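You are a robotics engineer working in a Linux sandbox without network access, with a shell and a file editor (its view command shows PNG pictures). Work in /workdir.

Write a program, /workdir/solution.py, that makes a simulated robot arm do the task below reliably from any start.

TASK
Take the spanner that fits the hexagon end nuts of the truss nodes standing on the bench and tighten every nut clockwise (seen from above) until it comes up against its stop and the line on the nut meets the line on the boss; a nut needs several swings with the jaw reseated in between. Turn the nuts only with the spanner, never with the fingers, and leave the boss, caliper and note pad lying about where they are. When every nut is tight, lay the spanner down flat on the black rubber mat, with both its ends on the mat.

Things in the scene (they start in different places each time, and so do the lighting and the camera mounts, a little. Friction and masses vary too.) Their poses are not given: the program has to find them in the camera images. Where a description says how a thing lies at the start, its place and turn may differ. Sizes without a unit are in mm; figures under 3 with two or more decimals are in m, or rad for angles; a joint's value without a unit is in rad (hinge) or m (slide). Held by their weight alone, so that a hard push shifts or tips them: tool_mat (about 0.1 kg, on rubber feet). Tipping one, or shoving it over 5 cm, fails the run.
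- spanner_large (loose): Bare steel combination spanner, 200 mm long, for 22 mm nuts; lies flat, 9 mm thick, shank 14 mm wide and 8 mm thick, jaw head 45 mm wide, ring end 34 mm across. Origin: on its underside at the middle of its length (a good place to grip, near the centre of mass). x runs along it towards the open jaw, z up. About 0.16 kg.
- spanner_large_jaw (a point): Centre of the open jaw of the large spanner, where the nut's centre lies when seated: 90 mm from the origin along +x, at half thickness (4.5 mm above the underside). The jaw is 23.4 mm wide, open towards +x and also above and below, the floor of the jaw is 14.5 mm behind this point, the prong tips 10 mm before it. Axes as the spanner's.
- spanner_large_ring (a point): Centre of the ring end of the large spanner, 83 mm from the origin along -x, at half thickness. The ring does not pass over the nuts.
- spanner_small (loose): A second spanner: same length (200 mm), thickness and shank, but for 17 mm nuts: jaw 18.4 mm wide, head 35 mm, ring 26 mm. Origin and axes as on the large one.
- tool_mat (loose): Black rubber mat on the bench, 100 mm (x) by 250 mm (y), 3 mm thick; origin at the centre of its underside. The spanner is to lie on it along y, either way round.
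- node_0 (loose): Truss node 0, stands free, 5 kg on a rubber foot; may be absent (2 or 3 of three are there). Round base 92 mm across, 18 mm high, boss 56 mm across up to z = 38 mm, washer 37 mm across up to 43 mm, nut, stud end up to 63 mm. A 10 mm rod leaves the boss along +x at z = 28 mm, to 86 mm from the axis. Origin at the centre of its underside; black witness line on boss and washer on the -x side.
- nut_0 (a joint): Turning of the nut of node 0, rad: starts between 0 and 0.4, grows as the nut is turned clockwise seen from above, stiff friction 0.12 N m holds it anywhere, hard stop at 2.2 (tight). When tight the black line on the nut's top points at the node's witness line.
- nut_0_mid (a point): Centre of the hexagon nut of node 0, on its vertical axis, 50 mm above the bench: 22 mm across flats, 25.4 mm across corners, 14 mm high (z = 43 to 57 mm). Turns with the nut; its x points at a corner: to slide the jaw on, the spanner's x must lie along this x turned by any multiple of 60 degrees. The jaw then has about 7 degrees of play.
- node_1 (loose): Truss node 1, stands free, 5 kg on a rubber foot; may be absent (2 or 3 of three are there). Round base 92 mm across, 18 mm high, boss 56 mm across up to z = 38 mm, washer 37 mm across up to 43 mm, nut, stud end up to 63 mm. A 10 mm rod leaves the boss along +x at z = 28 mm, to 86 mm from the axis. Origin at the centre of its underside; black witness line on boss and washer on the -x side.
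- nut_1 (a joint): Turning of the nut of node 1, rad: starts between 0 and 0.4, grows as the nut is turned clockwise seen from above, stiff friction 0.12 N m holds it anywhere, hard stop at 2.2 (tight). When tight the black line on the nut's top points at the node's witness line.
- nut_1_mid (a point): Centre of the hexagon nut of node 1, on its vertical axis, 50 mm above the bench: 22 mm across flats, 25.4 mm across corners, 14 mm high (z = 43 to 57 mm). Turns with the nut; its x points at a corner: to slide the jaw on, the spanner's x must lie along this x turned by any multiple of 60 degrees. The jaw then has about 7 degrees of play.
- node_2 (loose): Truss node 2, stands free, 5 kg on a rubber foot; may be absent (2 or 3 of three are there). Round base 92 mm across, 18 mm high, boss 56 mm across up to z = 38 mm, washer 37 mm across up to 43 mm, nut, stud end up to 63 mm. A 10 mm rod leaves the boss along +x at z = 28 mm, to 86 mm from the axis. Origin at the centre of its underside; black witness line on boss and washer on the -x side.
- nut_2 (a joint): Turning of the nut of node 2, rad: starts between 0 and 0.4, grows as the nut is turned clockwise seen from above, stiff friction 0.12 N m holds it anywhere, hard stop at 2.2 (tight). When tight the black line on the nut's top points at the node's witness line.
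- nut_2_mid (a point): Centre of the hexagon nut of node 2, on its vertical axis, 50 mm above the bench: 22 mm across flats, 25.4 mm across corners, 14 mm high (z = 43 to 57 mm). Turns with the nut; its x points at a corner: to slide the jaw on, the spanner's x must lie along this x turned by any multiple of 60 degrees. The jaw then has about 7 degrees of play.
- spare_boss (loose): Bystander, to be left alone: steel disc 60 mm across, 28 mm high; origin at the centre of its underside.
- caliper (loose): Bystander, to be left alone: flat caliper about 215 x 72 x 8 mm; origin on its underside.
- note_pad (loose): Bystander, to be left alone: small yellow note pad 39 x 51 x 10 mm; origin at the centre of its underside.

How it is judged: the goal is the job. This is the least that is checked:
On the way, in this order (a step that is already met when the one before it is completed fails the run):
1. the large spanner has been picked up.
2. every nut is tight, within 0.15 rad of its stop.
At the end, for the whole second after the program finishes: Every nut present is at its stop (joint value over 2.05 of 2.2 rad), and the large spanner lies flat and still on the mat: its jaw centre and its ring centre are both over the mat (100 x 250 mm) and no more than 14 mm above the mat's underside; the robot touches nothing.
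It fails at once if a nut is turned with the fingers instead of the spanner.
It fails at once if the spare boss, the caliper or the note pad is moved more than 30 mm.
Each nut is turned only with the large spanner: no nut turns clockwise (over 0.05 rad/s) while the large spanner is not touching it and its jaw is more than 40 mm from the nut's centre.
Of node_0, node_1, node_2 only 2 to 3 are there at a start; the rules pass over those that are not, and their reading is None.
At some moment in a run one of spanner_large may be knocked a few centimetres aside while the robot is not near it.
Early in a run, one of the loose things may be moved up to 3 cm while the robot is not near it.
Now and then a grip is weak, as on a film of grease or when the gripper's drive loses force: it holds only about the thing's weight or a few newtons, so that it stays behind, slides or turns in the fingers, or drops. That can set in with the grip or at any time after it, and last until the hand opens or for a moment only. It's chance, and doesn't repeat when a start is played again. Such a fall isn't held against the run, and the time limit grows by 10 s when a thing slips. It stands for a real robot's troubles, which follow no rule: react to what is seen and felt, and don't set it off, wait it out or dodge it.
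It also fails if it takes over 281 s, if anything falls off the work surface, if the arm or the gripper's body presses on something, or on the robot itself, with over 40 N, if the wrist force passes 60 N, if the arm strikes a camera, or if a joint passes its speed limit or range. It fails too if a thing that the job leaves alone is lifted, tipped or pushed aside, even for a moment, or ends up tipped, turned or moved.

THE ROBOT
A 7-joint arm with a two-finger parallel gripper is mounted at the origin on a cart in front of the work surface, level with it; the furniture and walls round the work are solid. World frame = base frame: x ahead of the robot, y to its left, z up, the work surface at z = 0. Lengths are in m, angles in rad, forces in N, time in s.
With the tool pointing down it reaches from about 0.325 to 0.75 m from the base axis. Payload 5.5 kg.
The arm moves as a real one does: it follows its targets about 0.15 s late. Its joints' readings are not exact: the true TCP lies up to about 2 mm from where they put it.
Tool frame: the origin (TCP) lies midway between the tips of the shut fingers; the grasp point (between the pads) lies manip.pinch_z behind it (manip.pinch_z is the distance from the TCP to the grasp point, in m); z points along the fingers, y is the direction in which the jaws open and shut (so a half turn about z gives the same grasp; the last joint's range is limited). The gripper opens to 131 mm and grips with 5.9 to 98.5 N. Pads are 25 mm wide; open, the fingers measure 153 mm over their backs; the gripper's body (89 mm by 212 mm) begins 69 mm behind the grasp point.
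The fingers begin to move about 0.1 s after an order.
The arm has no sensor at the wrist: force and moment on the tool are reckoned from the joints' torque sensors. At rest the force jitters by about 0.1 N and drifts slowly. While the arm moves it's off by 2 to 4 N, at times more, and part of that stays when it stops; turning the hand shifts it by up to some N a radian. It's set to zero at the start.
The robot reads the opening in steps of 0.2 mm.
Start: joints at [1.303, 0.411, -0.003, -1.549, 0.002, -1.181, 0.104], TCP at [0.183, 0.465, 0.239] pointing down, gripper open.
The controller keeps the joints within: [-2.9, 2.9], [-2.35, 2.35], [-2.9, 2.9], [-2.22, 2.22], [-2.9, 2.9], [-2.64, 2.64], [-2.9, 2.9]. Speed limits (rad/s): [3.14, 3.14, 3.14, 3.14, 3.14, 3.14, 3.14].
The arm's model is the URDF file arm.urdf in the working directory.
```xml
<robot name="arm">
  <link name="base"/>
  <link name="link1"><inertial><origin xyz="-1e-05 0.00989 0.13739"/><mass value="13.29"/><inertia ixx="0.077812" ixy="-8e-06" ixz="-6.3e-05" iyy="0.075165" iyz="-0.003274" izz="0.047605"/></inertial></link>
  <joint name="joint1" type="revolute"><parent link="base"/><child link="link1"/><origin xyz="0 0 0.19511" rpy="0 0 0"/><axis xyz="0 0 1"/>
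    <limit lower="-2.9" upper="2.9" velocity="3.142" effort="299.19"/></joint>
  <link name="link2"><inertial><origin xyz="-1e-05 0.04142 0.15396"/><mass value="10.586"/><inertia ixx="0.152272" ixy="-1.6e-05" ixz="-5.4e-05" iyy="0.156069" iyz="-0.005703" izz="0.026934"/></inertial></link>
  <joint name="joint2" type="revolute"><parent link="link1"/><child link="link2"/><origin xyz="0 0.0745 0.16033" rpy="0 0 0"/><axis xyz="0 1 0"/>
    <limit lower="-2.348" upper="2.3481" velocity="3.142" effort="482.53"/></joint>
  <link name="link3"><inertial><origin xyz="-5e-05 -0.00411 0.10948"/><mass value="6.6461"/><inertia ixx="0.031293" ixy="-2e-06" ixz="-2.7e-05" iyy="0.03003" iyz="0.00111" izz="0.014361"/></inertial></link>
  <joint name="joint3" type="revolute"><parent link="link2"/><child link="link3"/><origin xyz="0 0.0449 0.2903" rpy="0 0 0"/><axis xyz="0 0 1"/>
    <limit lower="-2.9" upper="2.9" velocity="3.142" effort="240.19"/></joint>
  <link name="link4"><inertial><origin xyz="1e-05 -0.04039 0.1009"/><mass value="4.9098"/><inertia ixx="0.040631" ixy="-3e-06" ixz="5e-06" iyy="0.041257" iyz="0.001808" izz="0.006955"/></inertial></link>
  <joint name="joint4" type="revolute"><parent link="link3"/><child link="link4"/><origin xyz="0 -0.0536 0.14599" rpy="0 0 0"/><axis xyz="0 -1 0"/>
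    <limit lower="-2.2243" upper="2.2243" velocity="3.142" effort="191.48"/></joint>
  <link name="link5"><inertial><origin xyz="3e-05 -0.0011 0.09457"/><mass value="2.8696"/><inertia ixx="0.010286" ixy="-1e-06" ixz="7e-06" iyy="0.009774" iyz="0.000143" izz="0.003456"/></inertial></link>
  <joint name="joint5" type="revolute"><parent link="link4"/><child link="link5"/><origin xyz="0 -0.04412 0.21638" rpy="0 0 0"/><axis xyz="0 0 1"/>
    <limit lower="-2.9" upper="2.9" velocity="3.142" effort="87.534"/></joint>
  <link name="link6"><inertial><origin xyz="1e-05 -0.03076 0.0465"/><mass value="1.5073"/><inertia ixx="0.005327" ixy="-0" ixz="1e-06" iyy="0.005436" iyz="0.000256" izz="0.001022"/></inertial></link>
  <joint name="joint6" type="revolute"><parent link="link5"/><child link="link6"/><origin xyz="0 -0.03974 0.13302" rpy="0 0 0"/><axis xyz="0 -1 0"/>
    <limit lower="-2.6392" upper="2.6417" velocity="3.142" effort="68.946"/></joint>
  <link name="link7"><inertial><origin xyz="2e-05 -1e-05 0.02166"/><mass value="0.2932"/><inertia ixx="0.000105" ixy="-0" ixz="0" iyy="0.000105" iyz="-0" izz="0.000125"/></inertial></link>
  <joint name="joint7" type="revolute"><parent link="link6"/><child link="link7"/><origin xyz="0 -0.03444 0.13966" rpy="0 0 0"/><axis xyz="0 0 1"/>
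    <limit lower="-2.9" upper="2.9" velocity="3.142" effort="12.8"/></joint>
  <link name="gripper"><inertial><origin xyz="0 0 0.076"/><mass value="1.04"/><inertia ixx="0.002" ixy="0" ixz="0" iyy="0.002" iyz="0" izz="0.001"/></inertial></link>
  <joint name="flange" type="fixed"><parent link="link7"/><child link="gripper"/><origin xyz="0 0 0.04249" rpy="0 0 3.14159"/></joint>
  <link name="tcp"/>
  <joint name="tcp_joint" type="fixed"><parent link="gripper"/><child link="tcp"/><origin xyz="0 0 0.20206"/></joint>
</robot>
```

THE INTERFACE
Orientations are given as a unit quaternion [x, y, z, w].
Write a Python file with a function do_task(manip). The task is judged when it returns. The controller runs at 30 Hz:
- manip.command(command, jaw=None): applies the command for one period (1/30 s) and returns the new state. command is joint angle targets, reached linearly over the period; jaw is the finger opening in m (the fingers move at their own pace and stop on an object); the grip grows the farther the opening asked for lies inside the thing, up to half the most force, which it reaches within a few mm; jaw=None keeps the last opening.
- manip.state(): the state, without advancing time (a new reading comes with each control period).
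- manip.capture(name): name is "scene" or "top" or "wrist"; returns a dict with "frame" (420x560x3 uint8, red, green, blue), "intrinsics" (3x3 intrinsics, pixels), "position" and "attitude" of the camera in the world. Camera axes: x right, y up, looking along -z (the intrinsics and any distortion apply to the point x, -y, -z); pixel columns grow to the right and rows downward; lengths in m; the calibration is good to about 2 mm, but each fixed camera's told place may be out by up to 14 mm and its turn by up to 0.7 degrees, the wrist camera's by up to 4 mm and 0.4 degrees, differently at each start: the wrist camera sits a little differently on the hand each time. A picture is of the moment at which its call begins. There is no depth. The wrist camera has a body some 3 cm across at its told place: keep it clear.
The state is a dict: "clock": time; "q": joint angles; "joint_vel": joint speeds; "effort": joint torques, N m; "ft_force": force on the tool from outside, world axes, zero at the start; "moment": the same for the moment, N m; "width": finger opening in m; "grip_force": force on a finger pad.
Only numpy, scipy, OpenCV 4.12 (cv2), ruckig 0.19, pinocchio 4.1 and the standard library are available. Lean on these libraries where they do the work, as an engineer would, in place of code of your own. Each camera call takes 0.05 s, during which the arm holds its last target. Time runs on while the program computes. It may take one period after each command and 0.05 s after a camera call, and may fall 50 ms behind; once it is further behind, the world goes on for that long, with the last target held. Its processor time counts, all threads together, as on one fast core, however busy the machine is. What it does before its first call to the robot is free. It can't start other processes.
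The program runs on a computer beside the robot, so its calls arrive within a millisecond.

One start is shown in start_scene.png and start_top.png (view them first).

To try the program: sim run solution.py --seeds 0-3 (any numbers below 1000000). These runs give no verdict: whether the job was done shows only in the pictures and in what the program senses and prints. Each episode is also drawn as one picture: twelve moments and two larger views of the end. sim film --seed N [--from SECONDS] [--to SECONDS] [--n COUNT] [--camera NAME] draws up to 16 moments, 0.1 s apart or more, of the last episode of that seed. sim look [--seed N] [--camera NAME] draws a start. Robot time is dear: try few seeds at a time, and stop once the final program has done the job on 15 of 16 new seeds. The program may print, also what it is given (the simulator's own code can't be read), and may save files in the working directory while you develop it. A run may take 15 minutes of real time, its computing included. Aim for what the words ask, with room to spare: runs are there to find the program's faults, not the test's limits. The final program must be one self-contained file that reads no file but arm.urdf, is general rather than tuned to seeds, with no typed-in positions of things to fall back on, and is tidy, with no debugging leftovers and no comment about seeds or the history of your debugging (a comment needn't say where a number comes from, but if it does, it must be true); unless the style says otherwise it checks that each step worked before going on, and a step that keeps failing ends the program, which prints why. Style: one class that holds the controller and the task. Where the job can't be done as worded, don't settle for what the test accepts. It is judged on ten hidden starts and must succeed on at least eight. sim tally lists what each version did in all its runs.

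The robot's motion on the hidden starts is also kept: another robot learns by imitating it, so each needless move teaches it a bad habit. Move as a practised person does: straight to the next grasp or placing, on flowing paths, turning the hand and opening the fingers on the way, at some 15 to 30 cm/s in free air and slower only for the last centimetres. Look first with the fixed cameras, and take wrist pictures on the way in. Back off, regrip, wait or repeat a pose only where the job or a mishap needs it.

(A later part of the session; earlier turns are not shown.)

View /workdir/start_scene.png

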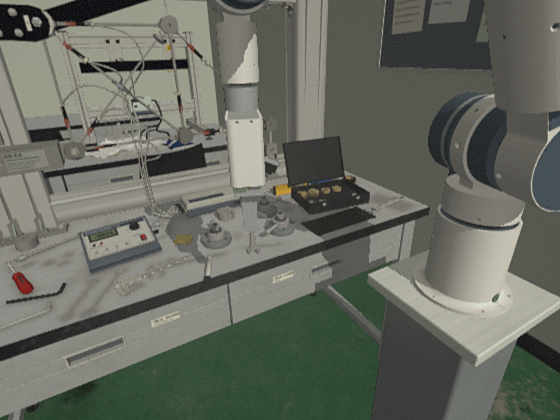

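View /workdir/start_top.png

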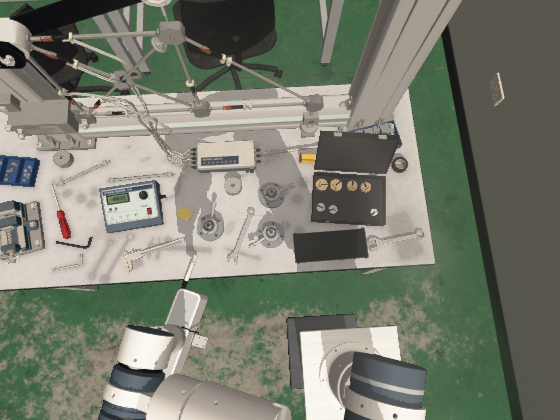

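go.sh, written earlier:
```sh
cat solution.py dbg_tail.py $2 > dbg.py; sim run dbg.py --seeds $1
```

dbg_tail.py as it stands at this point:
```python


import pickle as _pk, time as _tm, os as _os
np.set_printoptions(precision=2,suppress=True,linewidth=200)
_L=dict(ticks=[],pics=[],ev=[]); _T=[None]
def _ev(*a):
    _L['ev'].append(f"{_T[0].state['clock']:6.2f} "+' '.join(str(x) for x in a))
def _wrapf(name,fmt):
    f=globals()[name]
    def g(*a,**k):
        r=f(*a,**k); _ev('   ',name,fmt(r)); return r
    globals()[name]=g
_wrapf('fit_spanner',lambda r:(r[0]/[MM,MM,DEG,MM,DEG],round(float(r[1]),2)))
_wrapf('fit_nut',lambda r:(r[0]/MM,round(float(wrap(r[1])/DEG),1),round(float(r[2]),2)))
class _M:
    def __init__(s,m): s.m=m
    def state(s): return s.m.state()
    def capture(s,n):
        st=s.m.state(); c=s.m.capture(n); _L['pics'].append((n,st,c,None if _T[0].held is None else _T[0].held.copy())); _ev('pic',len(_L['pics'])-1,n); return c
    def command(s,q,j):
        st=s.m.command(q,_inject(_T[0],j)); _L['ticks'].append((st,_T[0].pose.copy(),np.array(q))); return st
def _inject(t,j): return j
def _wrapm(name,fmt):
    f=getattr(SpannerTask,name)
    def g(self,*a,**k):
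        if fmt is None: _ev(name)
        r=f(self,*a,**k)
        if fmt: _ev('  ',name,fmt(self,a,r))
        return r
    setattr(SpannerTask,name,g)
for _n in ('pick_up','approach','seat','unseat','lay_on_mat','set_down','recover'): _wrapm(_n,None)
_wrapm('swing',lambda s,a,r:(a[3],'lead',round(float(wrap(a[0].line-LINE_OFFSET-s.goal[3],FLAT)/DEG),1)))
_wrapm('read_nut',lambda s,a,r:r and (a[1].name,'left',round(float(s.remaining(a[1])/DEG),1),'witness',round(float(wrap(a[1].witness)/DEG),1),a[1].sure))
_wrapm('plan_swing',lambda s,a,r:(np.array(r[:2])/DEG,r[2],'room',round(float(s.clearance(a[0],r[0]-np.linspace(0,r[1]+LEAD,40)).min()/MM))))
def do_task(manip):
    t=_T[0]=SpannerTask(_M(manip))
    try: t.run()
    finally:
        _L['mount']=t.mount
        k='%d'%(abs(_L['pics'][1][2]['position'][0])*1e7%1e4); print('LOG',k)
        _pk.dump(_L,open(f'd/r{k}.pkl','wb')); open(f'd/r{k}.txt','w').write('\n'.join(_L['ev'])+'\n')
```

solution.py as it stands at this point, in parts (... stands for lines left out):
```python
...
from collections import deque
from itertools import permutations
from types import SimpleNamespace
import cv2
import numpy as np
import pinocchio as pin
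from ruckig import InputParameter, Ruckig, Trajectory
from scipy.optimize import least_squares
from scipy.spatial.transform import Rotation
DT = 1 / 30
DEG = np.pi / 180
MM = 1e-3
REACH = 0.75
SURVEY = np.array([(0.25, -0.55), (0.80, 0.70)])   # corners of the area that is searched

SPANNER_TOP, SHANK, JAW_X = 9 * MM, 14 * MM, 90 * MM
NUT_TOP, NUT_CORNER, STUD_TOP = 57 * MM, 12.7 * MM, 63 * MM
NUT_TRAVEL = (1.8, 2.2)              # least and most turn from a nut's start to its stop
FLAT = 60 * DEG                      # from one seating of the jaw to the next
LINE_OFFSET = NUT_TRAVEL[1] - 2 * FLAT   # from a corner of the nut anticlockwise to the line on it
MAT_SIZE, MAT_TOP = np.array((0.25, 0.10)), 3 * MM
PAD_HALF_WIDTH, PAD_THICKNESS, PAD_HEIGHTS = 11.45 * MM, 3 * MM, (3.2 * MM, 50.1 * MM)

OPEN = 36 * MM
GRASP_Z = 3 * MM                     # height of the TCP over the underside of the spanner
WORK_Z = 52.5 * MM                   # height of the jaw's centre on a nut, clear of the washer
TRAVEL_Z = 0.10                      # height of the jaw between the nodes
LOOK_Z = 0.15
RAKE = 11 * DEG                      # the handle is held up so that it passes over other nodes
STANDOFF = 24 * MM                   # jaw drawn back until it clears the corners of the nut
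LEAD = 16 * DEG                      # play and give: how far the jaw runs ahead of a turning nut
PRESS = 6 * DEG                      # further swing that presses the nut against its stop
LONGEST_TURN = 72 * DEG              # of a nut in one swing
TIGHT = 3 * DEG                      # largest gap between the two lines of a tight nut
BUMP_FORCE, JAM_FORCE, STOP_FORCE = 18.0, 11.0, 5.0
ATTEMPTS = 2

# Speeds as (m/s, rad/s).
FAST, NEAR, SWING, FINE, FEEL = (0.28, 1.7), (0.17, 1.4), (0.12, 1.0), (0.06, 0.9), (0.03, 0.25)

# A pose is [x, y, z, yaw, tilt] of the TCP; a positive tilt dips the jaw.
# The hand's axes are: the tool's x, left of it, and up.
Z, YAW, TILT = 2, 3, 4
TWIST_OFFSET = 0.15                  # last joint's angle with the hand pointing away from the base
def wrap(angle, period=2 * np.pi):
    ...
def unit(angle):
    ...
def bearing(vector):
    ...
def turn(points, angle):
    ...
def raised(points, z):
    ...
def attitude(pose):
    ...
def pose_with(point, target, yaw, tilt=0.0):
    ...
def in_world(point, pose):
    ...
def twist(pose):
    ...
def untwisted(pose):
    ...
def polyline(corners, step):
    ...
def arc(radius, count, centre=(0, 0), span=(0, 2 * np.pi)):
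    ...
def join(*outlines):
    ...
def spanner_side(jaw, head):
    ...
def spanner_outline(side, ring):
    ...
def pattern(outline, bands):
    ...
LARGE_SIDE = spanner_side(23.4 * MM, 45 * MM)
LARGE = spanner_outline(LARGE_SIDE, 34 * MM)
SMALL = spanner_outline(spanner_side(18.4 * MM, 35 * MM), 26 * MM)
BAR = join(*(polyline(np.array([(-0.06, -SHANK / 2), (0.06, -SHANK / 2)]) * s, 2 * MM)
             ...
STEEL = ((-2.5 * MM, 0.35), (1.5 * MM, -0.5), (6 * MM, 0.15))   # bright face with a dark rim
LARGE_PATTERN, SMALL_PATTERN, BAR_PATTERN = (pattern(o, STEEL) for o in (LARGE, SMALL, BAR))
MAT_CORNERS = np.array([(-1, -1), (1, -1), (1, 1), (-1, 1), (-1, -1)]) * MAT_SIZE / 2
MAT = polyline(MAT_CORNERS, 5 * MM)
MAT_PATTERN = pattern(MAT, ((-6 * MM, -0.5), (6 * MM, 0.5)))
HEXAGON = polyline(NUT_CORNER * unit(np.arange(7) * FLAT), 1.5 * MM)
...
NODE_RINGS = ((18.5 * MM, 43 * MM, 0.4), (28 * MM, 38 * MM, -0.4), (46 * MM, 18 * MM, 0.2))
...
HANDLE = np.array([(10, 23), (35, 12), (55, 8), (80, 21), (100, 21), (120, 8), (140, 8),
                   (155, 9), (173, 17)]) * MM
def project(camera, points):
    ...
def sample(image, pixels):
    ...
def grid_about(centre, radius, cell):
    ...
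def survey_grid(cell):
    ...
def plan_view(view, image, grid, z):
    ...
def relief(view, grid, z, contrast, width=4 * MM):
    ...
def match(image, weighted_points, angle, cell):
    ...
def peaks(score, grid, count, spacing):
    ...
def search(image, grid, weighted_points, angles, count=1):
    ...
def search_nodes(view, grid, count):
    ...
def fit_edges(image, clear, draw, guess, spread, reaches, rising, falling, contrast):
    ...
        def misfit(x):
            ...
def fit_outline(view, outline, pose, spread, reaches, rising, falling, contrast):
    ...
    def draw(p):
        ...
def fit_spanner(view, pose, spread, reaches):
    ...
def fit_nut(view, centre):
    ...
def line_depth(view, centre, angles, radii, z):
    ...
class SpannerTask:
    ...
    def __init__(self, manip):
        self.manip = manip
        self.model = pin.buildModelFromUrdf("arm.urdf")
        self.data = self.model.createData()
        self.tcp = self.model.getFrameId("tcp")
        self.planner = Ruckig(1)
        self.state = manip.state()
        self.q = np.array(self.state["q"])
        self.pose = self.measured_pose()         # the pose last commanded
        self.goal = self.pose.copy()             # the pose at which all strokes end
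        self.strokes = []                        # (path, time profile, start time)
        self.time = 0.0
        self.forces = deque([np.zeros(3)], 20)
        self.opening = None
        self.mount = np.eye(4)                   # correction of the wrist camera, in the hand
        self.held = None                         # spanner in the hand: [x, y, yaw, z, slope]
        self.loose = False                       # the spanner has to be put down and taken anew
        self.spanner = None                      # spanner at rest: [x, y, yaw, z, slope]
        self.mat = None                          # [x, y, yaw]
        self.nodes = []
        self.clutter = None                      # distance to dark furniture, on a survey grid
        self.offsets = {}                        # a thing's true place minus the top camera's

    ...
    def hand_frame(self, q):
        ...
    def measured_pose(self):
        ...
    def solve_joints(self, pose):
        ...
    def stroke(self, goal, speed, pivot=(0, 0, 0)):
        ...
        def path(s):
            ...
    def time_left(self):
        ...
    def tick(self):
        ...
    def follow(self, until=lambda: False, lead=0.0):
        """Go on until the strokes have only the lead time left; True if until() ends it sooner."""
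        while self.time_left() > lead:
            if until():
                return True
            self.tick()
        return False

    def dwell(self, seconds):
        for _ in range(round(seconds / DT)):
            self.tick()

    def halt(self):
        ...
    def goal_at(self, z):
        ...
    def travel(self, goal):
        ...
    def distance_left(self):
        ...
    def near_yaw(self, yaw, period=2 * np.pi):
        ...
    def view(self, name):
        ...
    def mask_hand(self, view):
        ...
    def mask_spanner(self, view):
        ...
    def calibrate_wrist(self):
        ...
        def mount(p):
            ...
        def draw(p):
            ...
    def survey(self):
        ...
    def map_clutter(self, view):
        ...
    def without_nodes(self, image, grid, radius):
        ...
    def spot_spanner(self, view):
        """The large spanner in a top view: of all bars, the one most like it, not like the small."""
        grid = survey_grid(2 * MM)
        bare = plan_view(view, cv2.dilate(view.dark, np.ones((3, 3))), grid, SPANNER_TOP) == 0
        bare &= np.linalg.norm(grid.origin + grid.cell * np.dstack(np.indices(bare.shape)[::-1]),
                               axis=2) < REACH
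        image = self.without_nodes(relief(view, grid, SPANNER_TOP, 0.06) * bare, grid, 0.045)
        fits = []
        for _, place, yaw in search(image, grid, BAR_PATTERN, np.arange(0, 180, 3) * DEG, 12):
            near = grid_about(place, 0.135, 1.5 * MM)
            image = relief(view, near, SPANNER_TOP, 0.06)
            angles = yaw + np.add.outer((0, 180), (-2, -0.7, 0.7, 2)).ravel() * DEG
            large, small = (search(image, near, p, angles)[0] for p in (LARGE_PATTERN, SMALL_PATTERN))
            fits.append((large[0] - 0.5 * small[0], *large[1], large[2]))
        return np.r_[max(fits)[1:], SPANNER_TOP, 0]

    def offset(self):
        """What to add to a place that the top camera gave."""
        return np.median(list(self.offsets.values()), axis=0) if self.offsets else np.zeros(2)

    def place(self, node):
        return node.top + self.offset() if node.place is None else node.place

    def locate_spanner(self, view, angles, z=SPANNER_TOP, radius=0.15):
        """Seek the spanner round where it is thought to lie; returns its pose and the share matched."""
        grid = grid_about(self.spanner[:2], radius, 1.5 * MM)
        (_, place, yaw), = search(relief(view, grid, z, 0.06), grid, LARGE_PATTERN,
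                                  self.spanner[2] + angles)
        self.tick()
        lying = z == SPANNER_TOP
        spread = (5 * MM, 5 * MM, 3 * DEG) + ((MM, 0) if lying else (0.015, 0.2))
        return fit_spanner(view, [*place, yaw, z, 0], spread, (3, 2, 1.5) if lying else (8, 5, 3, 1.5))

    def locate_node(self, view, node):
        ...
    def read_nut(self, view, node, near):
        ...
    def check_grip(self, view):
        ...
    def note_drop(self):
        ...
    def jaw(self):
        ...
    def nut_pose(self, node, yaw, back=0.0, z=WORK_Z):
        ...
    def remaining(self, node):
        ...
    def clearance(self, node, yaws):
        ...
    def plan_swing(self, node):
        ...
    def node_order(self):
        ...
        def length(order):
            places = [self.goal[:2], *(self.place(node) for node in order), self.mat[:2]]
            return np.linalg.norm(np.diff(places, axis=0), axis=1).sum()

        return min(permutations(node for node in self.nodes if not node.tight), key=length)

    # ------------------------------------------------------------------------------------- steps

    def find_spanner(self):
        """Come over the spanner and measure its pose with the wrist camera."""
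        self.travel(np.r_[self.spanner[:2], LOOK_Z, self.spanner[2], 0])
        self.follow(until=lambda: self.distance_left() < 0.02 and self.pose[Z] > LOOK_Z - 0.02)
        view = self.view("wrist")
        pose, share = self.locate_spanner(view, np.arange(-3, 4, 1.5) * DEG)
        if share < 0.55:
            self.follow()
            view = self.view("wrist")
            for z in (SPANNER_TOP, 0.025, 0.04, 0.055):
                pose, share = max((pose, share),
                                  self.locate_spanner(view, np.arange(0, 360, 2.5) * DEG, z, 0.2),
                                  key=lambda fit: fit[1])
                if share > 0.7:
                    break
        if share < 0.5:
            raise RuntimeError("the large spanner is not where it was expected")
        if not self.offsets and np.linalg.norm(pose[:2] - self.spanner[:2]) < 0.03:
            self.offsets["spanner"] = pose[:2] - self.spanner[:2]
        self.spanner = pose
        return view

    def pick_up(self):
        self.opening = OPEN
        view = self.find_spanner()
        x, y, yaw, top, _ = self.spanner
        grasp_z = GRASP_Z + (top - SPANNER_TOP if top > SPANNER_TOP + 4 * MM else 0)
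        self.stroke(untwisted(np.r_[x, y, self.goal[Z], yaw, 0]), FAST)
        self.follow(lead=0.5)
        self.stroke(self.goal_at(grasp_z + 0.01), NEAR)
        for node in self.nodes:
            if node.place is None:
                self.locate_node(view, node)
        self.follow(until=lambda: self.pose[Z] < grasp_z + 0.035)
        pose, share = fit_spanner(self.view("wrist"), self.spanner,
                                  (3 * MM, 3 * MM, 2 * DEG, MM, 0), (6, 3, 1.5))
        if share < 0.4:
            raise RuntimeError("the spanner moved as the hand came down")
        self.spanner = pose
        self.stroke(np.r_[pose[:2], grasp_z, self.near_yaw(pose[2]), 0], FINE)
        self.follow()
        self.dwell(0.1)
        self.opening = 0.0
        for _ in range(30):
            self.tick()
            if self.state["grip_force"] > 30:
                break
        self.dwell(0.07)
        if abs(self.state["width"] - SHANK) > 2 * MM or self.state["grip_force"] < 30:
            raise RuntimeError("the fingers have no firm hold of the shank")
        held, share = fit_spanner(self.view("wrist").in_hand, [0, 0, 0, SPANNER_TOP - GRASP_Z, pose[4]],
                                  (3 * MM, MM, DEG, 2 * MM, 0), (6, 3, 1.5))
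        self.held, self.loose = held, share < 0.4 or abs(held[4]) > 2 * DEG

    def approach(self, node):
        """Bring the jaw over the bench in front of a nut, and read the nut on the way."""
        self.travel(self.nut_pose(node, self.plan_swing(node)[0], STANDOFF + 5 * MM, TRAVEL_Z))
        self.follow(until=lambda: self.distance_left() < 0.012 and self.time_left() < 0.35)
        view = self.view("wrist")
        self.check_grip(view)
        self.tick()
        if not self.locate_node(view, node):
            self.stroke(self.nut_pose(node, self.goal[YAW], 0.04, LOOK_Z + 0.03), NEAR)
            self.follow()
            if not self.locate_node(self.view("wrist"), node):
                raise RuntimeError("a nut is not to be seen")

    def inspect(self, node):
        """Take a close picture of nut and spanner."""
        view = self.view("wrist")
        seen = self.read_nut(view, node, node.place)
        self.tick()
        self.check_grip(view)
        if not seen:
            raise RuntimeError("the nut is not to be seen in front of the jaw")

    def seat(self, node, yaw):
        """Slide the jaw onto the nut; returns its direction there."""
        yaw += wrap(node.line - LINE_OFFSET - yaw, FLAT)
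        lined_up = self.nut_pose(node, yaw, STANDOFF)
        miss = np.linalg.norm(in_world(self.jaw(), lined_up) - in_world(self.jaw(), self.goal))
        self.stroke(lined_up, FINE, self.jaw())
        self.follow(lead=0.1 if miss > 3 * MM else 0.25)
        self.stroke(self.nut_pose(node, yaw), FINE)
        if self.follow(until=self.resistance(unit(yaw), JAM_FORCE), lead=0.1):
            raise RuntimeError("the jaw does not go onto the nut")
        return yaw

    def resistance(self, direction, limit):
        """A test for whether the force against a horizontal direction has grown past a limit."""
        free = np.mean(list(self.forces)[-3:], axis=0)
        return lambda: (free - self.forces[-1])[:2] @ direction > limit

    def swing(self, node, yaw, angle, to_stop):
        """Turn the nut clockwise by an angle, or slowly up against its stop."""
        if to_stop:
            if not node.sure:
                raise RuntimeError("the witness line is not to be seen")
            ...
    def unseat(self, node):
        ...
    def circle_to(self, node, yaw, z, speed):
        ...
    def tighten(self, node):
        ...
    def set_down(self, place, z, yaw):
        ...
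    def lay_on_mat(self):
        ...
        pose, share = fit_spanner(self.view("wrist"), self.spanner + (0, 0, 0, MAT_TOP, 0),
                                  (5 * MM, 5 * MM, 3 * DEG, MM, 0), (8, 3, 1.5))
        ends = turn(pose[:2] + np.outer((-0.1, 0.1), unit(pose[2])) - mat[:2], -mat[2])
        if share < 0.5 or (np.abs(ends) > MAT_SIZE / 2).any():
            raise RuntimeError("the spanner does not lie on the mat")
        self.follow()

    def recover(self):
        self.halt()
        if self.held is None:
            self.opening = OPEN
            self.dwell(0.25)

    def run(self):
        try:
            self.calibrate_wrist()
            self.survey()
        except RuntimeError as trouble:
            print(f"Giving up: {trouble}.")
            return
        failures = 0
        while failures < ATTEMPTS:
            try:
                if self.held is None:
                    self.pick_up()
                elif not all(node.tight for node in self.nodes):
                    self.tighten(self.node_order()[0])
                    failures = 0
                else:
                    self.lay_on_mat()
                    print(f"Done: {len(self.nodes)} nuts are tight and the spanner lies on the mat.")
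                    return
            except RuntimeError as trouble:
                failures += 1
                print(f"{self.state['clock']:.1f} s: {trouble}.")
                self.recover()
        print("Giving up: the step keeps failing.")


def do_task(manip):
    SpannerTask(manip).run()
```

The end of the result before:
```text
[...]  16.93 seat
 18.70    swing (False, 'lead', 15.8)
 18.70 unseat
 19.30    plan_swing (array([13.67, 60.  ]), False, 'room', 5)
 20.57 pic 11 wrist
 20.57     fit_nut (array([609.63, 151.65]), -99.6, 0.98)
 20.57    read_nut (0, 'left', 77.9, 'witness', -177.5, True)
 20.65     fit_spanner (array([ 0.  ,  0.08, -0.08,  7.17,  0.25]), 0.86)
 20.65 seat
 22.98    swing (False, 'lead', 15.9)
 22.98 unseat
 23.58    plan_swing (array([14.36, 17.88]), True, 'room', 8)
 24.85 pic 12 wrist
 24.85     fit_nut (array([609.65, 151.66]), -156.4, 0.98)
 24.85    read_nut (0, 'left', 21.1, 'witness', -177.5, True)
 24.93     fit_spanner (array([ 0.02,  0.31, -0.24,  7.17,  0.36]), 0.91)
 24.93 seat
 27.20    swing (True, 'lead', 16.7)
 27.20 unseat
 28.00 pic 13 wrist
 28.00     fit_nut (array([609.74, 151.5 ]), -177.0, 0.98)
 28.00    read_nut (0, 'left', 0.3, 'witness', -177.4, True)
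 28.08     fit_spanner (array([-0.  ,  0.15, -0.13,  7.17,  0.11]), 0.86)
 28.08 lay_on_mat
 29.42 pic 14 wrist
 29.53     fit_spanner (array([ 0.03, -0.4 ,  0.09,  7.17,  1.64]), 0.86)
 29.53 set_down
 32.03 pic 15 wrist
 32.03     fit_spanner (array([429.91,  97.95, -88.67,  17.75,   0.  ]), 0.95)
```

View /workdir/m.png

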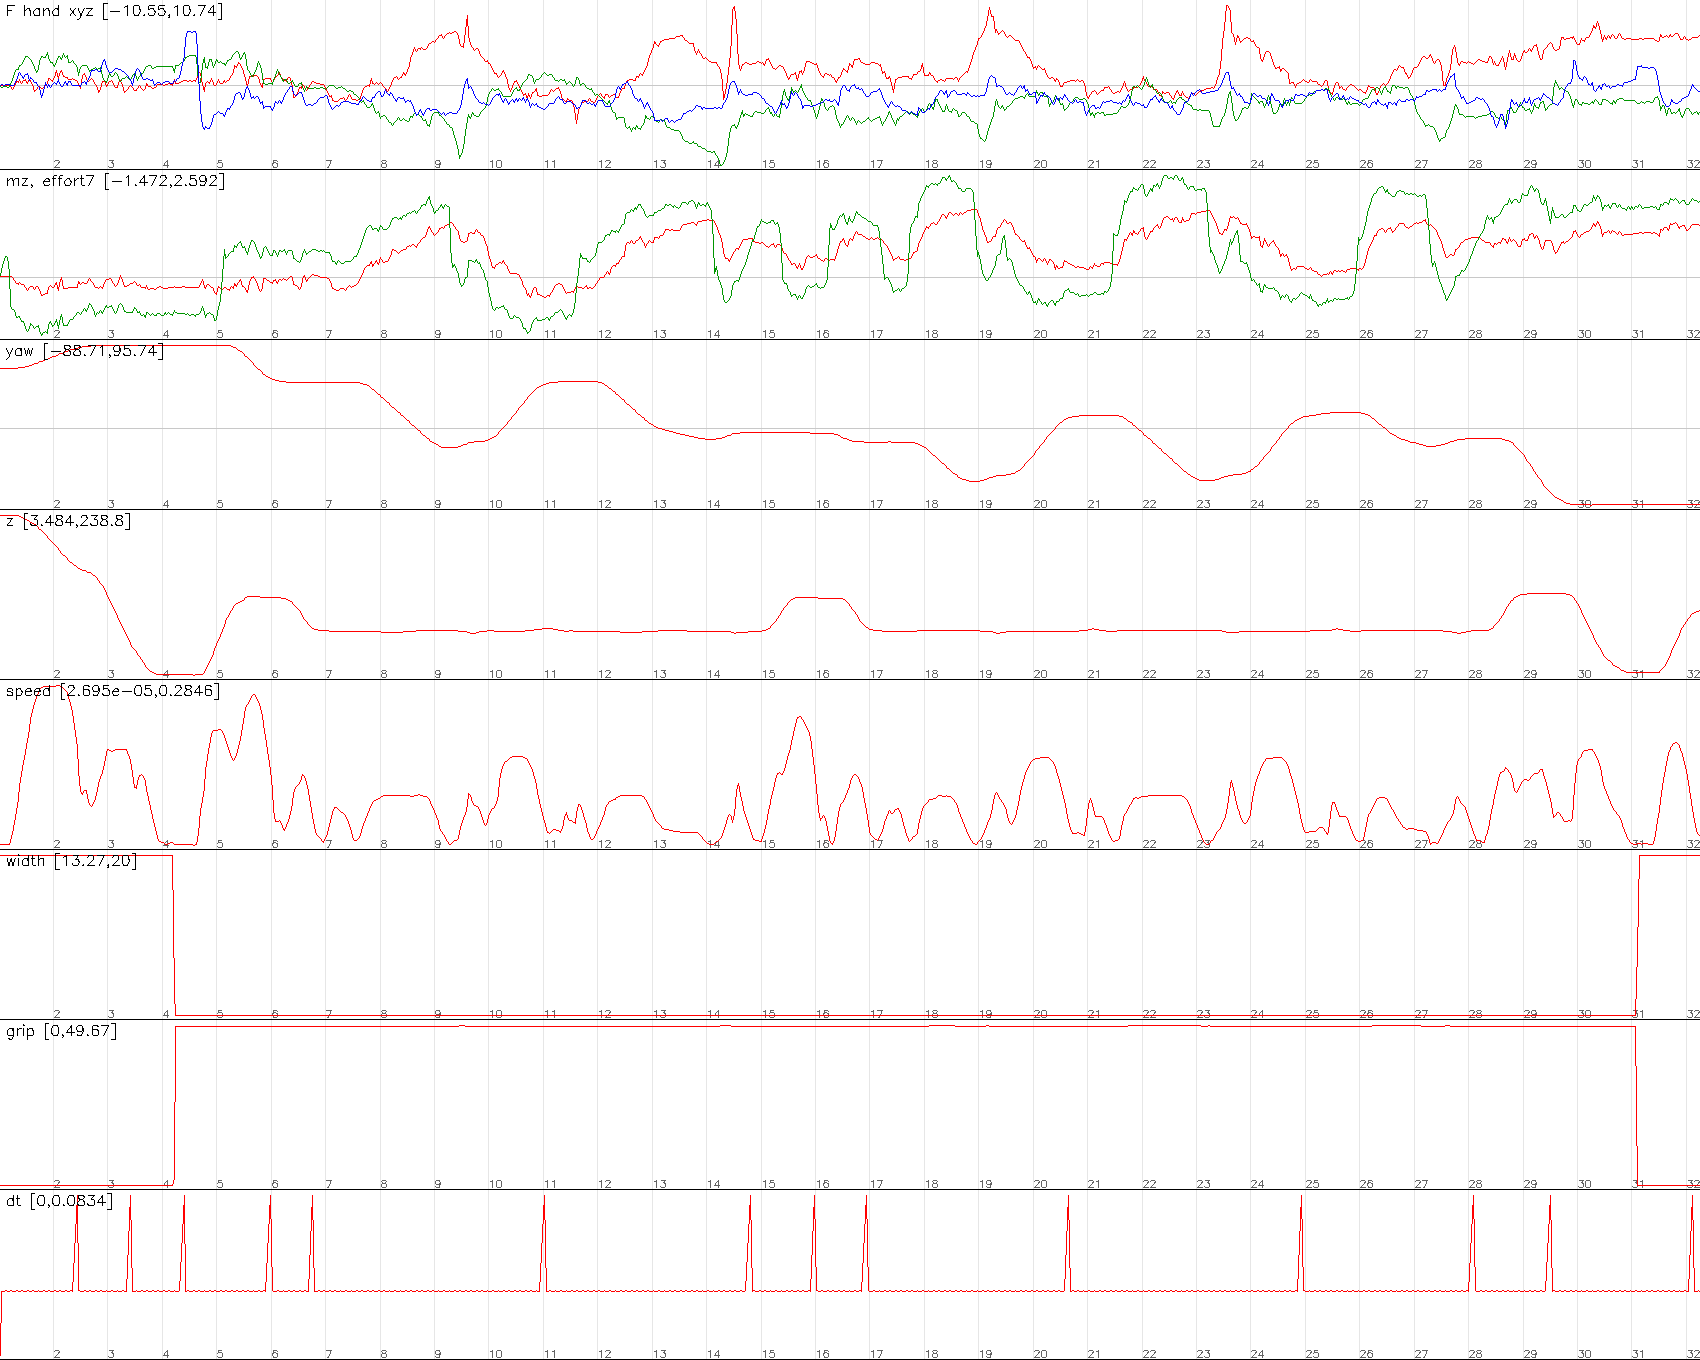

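```bash
cd /workdir; python - <<'E'
s=open('solution.py').read()
def between(a,b,new):
    global s
    i=s.index(a); j=s.index(b,i); s=s[:i]+new+s[j:]
between("    def find_spanner","    def approach",'''    def find_spanner(self):
        """Come over the spanner and measure its pose with the wrist camera."""
        if self.spanner is None:
            self.travel(self.home)
            self.follow()
            self.dwell(0.2)
            self.spanner = self.spot_spanner(self.view("top"))
        self.travel(np.r_[self.spanner[:2], LOOK_Z, self.spanner[2], 0])
        self.follow(until=lambda: self.distance_left() < 0.02 and self.pose[Z] > LOOK_Z - 0.02)
        view = self.view("wrist")
        pose, share = self.locate_spanner(view, np.arange(-3, 4, 1.5) * DEG, SPANNER_TOP, 0.15)
        if share < 0.65:
            self.follow()
            view = self.view("wrist")
            for z in (SPANNER_TOP, 0.02, 0.035, 0.05):
                fit = self.locate_spanner(view, np.arange(0, 360, 2.5) * DEG, z, 0.2)
                pose, share = max((pose, share), fit, key=lambda fit: fit[1])
                if share > 0.7:
                    break
        if share < 0.5:
            self.not_spanner.append(self.spanner[:2])
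            self.spanner = None
            raise RuntimeError("the large spanner is not where it was expected")
        if not self.offsets and np.linalg.norm(pose[:2] - self.spanner[:2]) < 0.03:
            self.offsets["spanner"] = pose[:2] - self.spanner[:2]
        self.spanner = pose
        return view

    def grasp_pose(self, along, above=0.0):
        """The pose that takes the spanner at a distance from its middle, or hovers over that."""
        x, y, yaw, top, slope = self.spanner
        lying = top < SPANNER_TOP + 3 * MM and abs(slope) < 2 * DEG
        target = np.r_[(x, y) + along * unit(yaw),
                       (SPANNER_TOP if lying else top + along * np.sin(slope)) + above]
        return untwisted(pose_with((0, 0, SPANNER_TOP - GRASP_Z), target, yaw, 0 if lying else -slope))

    def choose_grasp(self):
        """Where to take the shank: as near its middle as there is room for the fingers."""
        fingers = np.array([(x, side * y) for x in (-14, 0, 14) for y in (17, 25, 33)
                            for side in (1, -1)]) * MM

        def cost(along):
            pose = self.grasp_pose(along)
            tips = pose[:2] + turn(fingers, pose[YAW])
            hits = sum(np.linalg.norm(pose[:2] - place) < 0.012 for place in self.bumps) * 20
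            for node in self.nodes:
                distance = np.linalg.norm(tips - self.place(node), axis=1)
                for radius, height, _ in ((NUT_CORNER, STUD_TOP, 0), *NODE_RINGS):
                    hits += np.sum((distance < radius) & (height + 3 * MM > pose[Z]))
                if node.sure:
                    x, y = turn(tips - node.place, np.pi - node.witness).T
                    hits += np.sum((x > 0) & (x < ROD[0]) & (abs(y) < ROD[1]) & (pose[Z] < ROD[2]))
            return hits + abs(along)

        return min(np.arange(-45, 46, 15) * MM, key=cost)

    def pick_up(self):
        self.opening = OPEN
        view = self.find_spanner()
        hover = self.grasp_pose(0)
        self.stroke(np.r_[hover[:2], self.goal[Z], hover[YAW:]], FAST)
        for node in self.nodes:
            if node.place is None:
                self.locate_node(view, node)
        along = self.choose_grasp()
        self.follow(lead=0.5)
        self.stroke(self.grasp_pose(along, 0.01), NEAR)
        self.follow(until=lambda: self.pose[Z] < self.goal[Z] + 0.03)
        self.spanner, share = fit_spanner(self.view("wrist"), self.spanner,
                                          (3 * MM, 3 * MM, 2 * DEG, MM, abs(self.spanner[4]) / 10),
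                                          (6, 3, 1.5))
        if share < 0.4:
            raise RuntimeError("the spanner moved as the hand came down")
        self.stroke(self.grasp_pose(along), FINE)
        self.bumps.append(self.goal[:2])
        self.follow()
        self.dwell(0.07)
        self.bumps.pop()
        self.opening = 0.0
        for _ in range(20):
            self.tick()
            if self.state["grip_force"] > FIRM_GRIP:
                break
        self.tick()
        if abs(self.state["width"] - SHANK) > 2 * MM or self.state["grip_force"] < FIRM_GRIP:
            raise RuntimeError("the fingers have no firm hold of the shank")
        meant = np.array([-along, 0, 0, SPANNER_TOP - GRASP_Z, 0])
        held, share = fit_spanner(self.view("wrist").in_hand, meant, (3 * MM, MM, DEG, 2 * MM, 0),
                                  (6, 3, 1.5))
        self.loose = share < 0.4 or abs(held[0]) > 0.02 or abs(held[3] - meant[3]) > 4 * MM
        self.held = meant if self.loose else held

''')
between("    def recover","    def run",'''    def regrip(self):
        """Put a spanner that sits badly in the fingers down on the mat, to take it afresh."""
        place = self.mat[:2] + self.offset()
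        self.travel(np.r_[place, LOOK_Z, self.near_yaw(self.mat[2], np.pi), 0])
        self.set_down(place, GRASP_Z + MAT_TOP + 2 * MM, self.mat[2])

    def recover(self):
        """Stop, and get the jaw off the nut or the fingers off the spanner."""
        self.halt()
        if self.held is None:
            self.opening = OPEN
            self.dwell(0.25)
            return
        jaw = in_world(self.jaw(), self.goal)
        if jaw[Z] < STUD_TOP and any(np.linalg.norm(jaw[:2] - self.place(node)) < 0.02
                                     for node in self.nodes):
            self.stroke(self.goal - np.r_[STANDOFF * unit(self.goal[YAW]), 0, 0, 0], FINE)
            self.follow(lead=0.2)

''')
between("        failures = 0\n        while","def do_task",'''        failures, troubled = 0, False
        while failures < ATTEMPTS:
            try:
                if troubled:
                    troubled = False
                    self.recover()
                if self.held is None:
                    self.pick_up()
                elif self.loose:
                    self.regrip()
                elif not all(node.tight for node in self.nodes):
                    self.tighten(self.node_order()[0])
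                    failures = 0
                else:
                    self.lay_on_mat()
                    print(f"Done: {len(self.nodes)} nuts are tight and the spanner lies on the mat.")
                    return
            except RuntimeError as trouble:
                failures, troubled = failures + 1, True
                print(f"At {self.state['clock']:.1f} s: {trouble}.")
        print("Giving up: the step keeps failing.")


''')
s=s.replace("ATTEMPTS = 2","FIRM_GRIP = 30.0\nATTEMPTS = 5")
s=s.replace("MAT_SIZE, MAT_TOP =","ROD = (90 * MM, 11 * MM, 38 * MM)    # length, half width and height of the room a node's rod takes\nMAT_SIZE, MAT_TOP =")
s=s.replace("        self.strokes = []                        #","        self.home = self.pose.copy()             # from here the arm hides nothing from above\n        self.strokes = []                        #")
s=s.replace("        self.mat = None   ","        self.not_spanner = []                    # places where it was sought in vain\n        self.bumps = []                          # places where the fingers could not come down\n        self.mat = None   ")
s=s.replace("def locate_spanner(self, view, angles, z=SPANNER_TOP, radius=0.15)","def locate_spanner(self, view, angles, z, radius)")
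s=s.replace("            fits.append((large[0] - 0.5 * small[0], *large[1], large[2]))","""            doubt = sum(np.linalg.norm(large[1] - tried) < 0.02 for tried in self.not_spanner)
            fits.append((large[0] - 0.5 * small[0] - 0.1 * doubt, *large[1], large[2]))""")
s=s.replace("""        self.tick()
        self.check_grip(view)
        self.set_down(mat""","""        self.mat = np.r_[mat[:2] - self.offset(), mat[2]]
        self.set_down(mat""")
open('solution.py','w').write(s)
E
sed -i "s/'set_down','recover'/'set_down','recover','regrip'/" dbg_tail.py
cat > sm.sh <<'E'
for f in "$@"; do echo "== $f"; grep -E "read_nut|swing \(|recover|regrip" d/r$f.txt | grep -v plan_ | awk '{printf "%s | ", $0}' | sed 's/  */ /g; s/read_nut//g; s/.witness.,//g; s/.left.,//g'; echo; done
E
rm -f d/r*; sh go.sh 0-3
```

```text
seed 0: ran (35.88 s, 3.01 s of it while the program computed)
  peaks (forces smoothed over 0.04 s; joint_speed as a share of its limit): {'wrist_N': 8.76, 'joint_speed': 0.55}
  printed:
    Done: 2 nuts are tight and the spanner lies on the mat.
    LOG 2219
seed 1: ran (59.57 s, 3.87 s of it while the program computed)
  peaks (forces smoothed over 0.04 s; joint_speed as a share of its limit): {'wrist_N': 10.58, 'joint_speed': 0.53}
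  printed:
    At 6.3 s: the spanner slipped out of the fingers.
    At 10.1 s: the large spanner is not where it was expected.
    Done: 3 nuts are tight and the spanner lies on the mat.
    LOG 1039
seed 2: ran (33.95 s, 1.33 s of it while the program computed)
  peaks (forces smoothed over 0.04 s; joint_speed as a share of its limit): {'wrist_N': 10.89, 'joint_speed': 0.43}
  printed:
    Done: 2 nuts are tight and the spanner lies on the mat.
    LOG 3890
seed 3: ran (45.85 s, 0.93 s of it while the program computed)
  peaks (forces smoothed over 0.04 s; joint_speed as a share of its limit): {'wrist_N': 10.11, 'joint_speed': 0.46}
  printed:
    At 36.2 s: the nut is not to be seen in front of the jaw.
    At 39.1 s: the nut is not to be seen in front of the jaw.
    At 40.4 s: the nut is not to be seen in front of the jaw.
    At 43.2 s: the nut is not to be seen in front of the jaw.
    At 44.5 s: the nut is not to be seen in front of the jaw.
    Giving up: the step keeps failing.
    LOG 7084
seed 0 drawn, picture: /workdir/pics/film_25_0.png
seed 1 drawn, picture: /workdir/pics/film_25_1.png
seed 2 drawn, picture: /workdir/pics/film_25_2.png
seed 3 drawn, picture: /workdir/pics/film_25_3.png
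4 run
```

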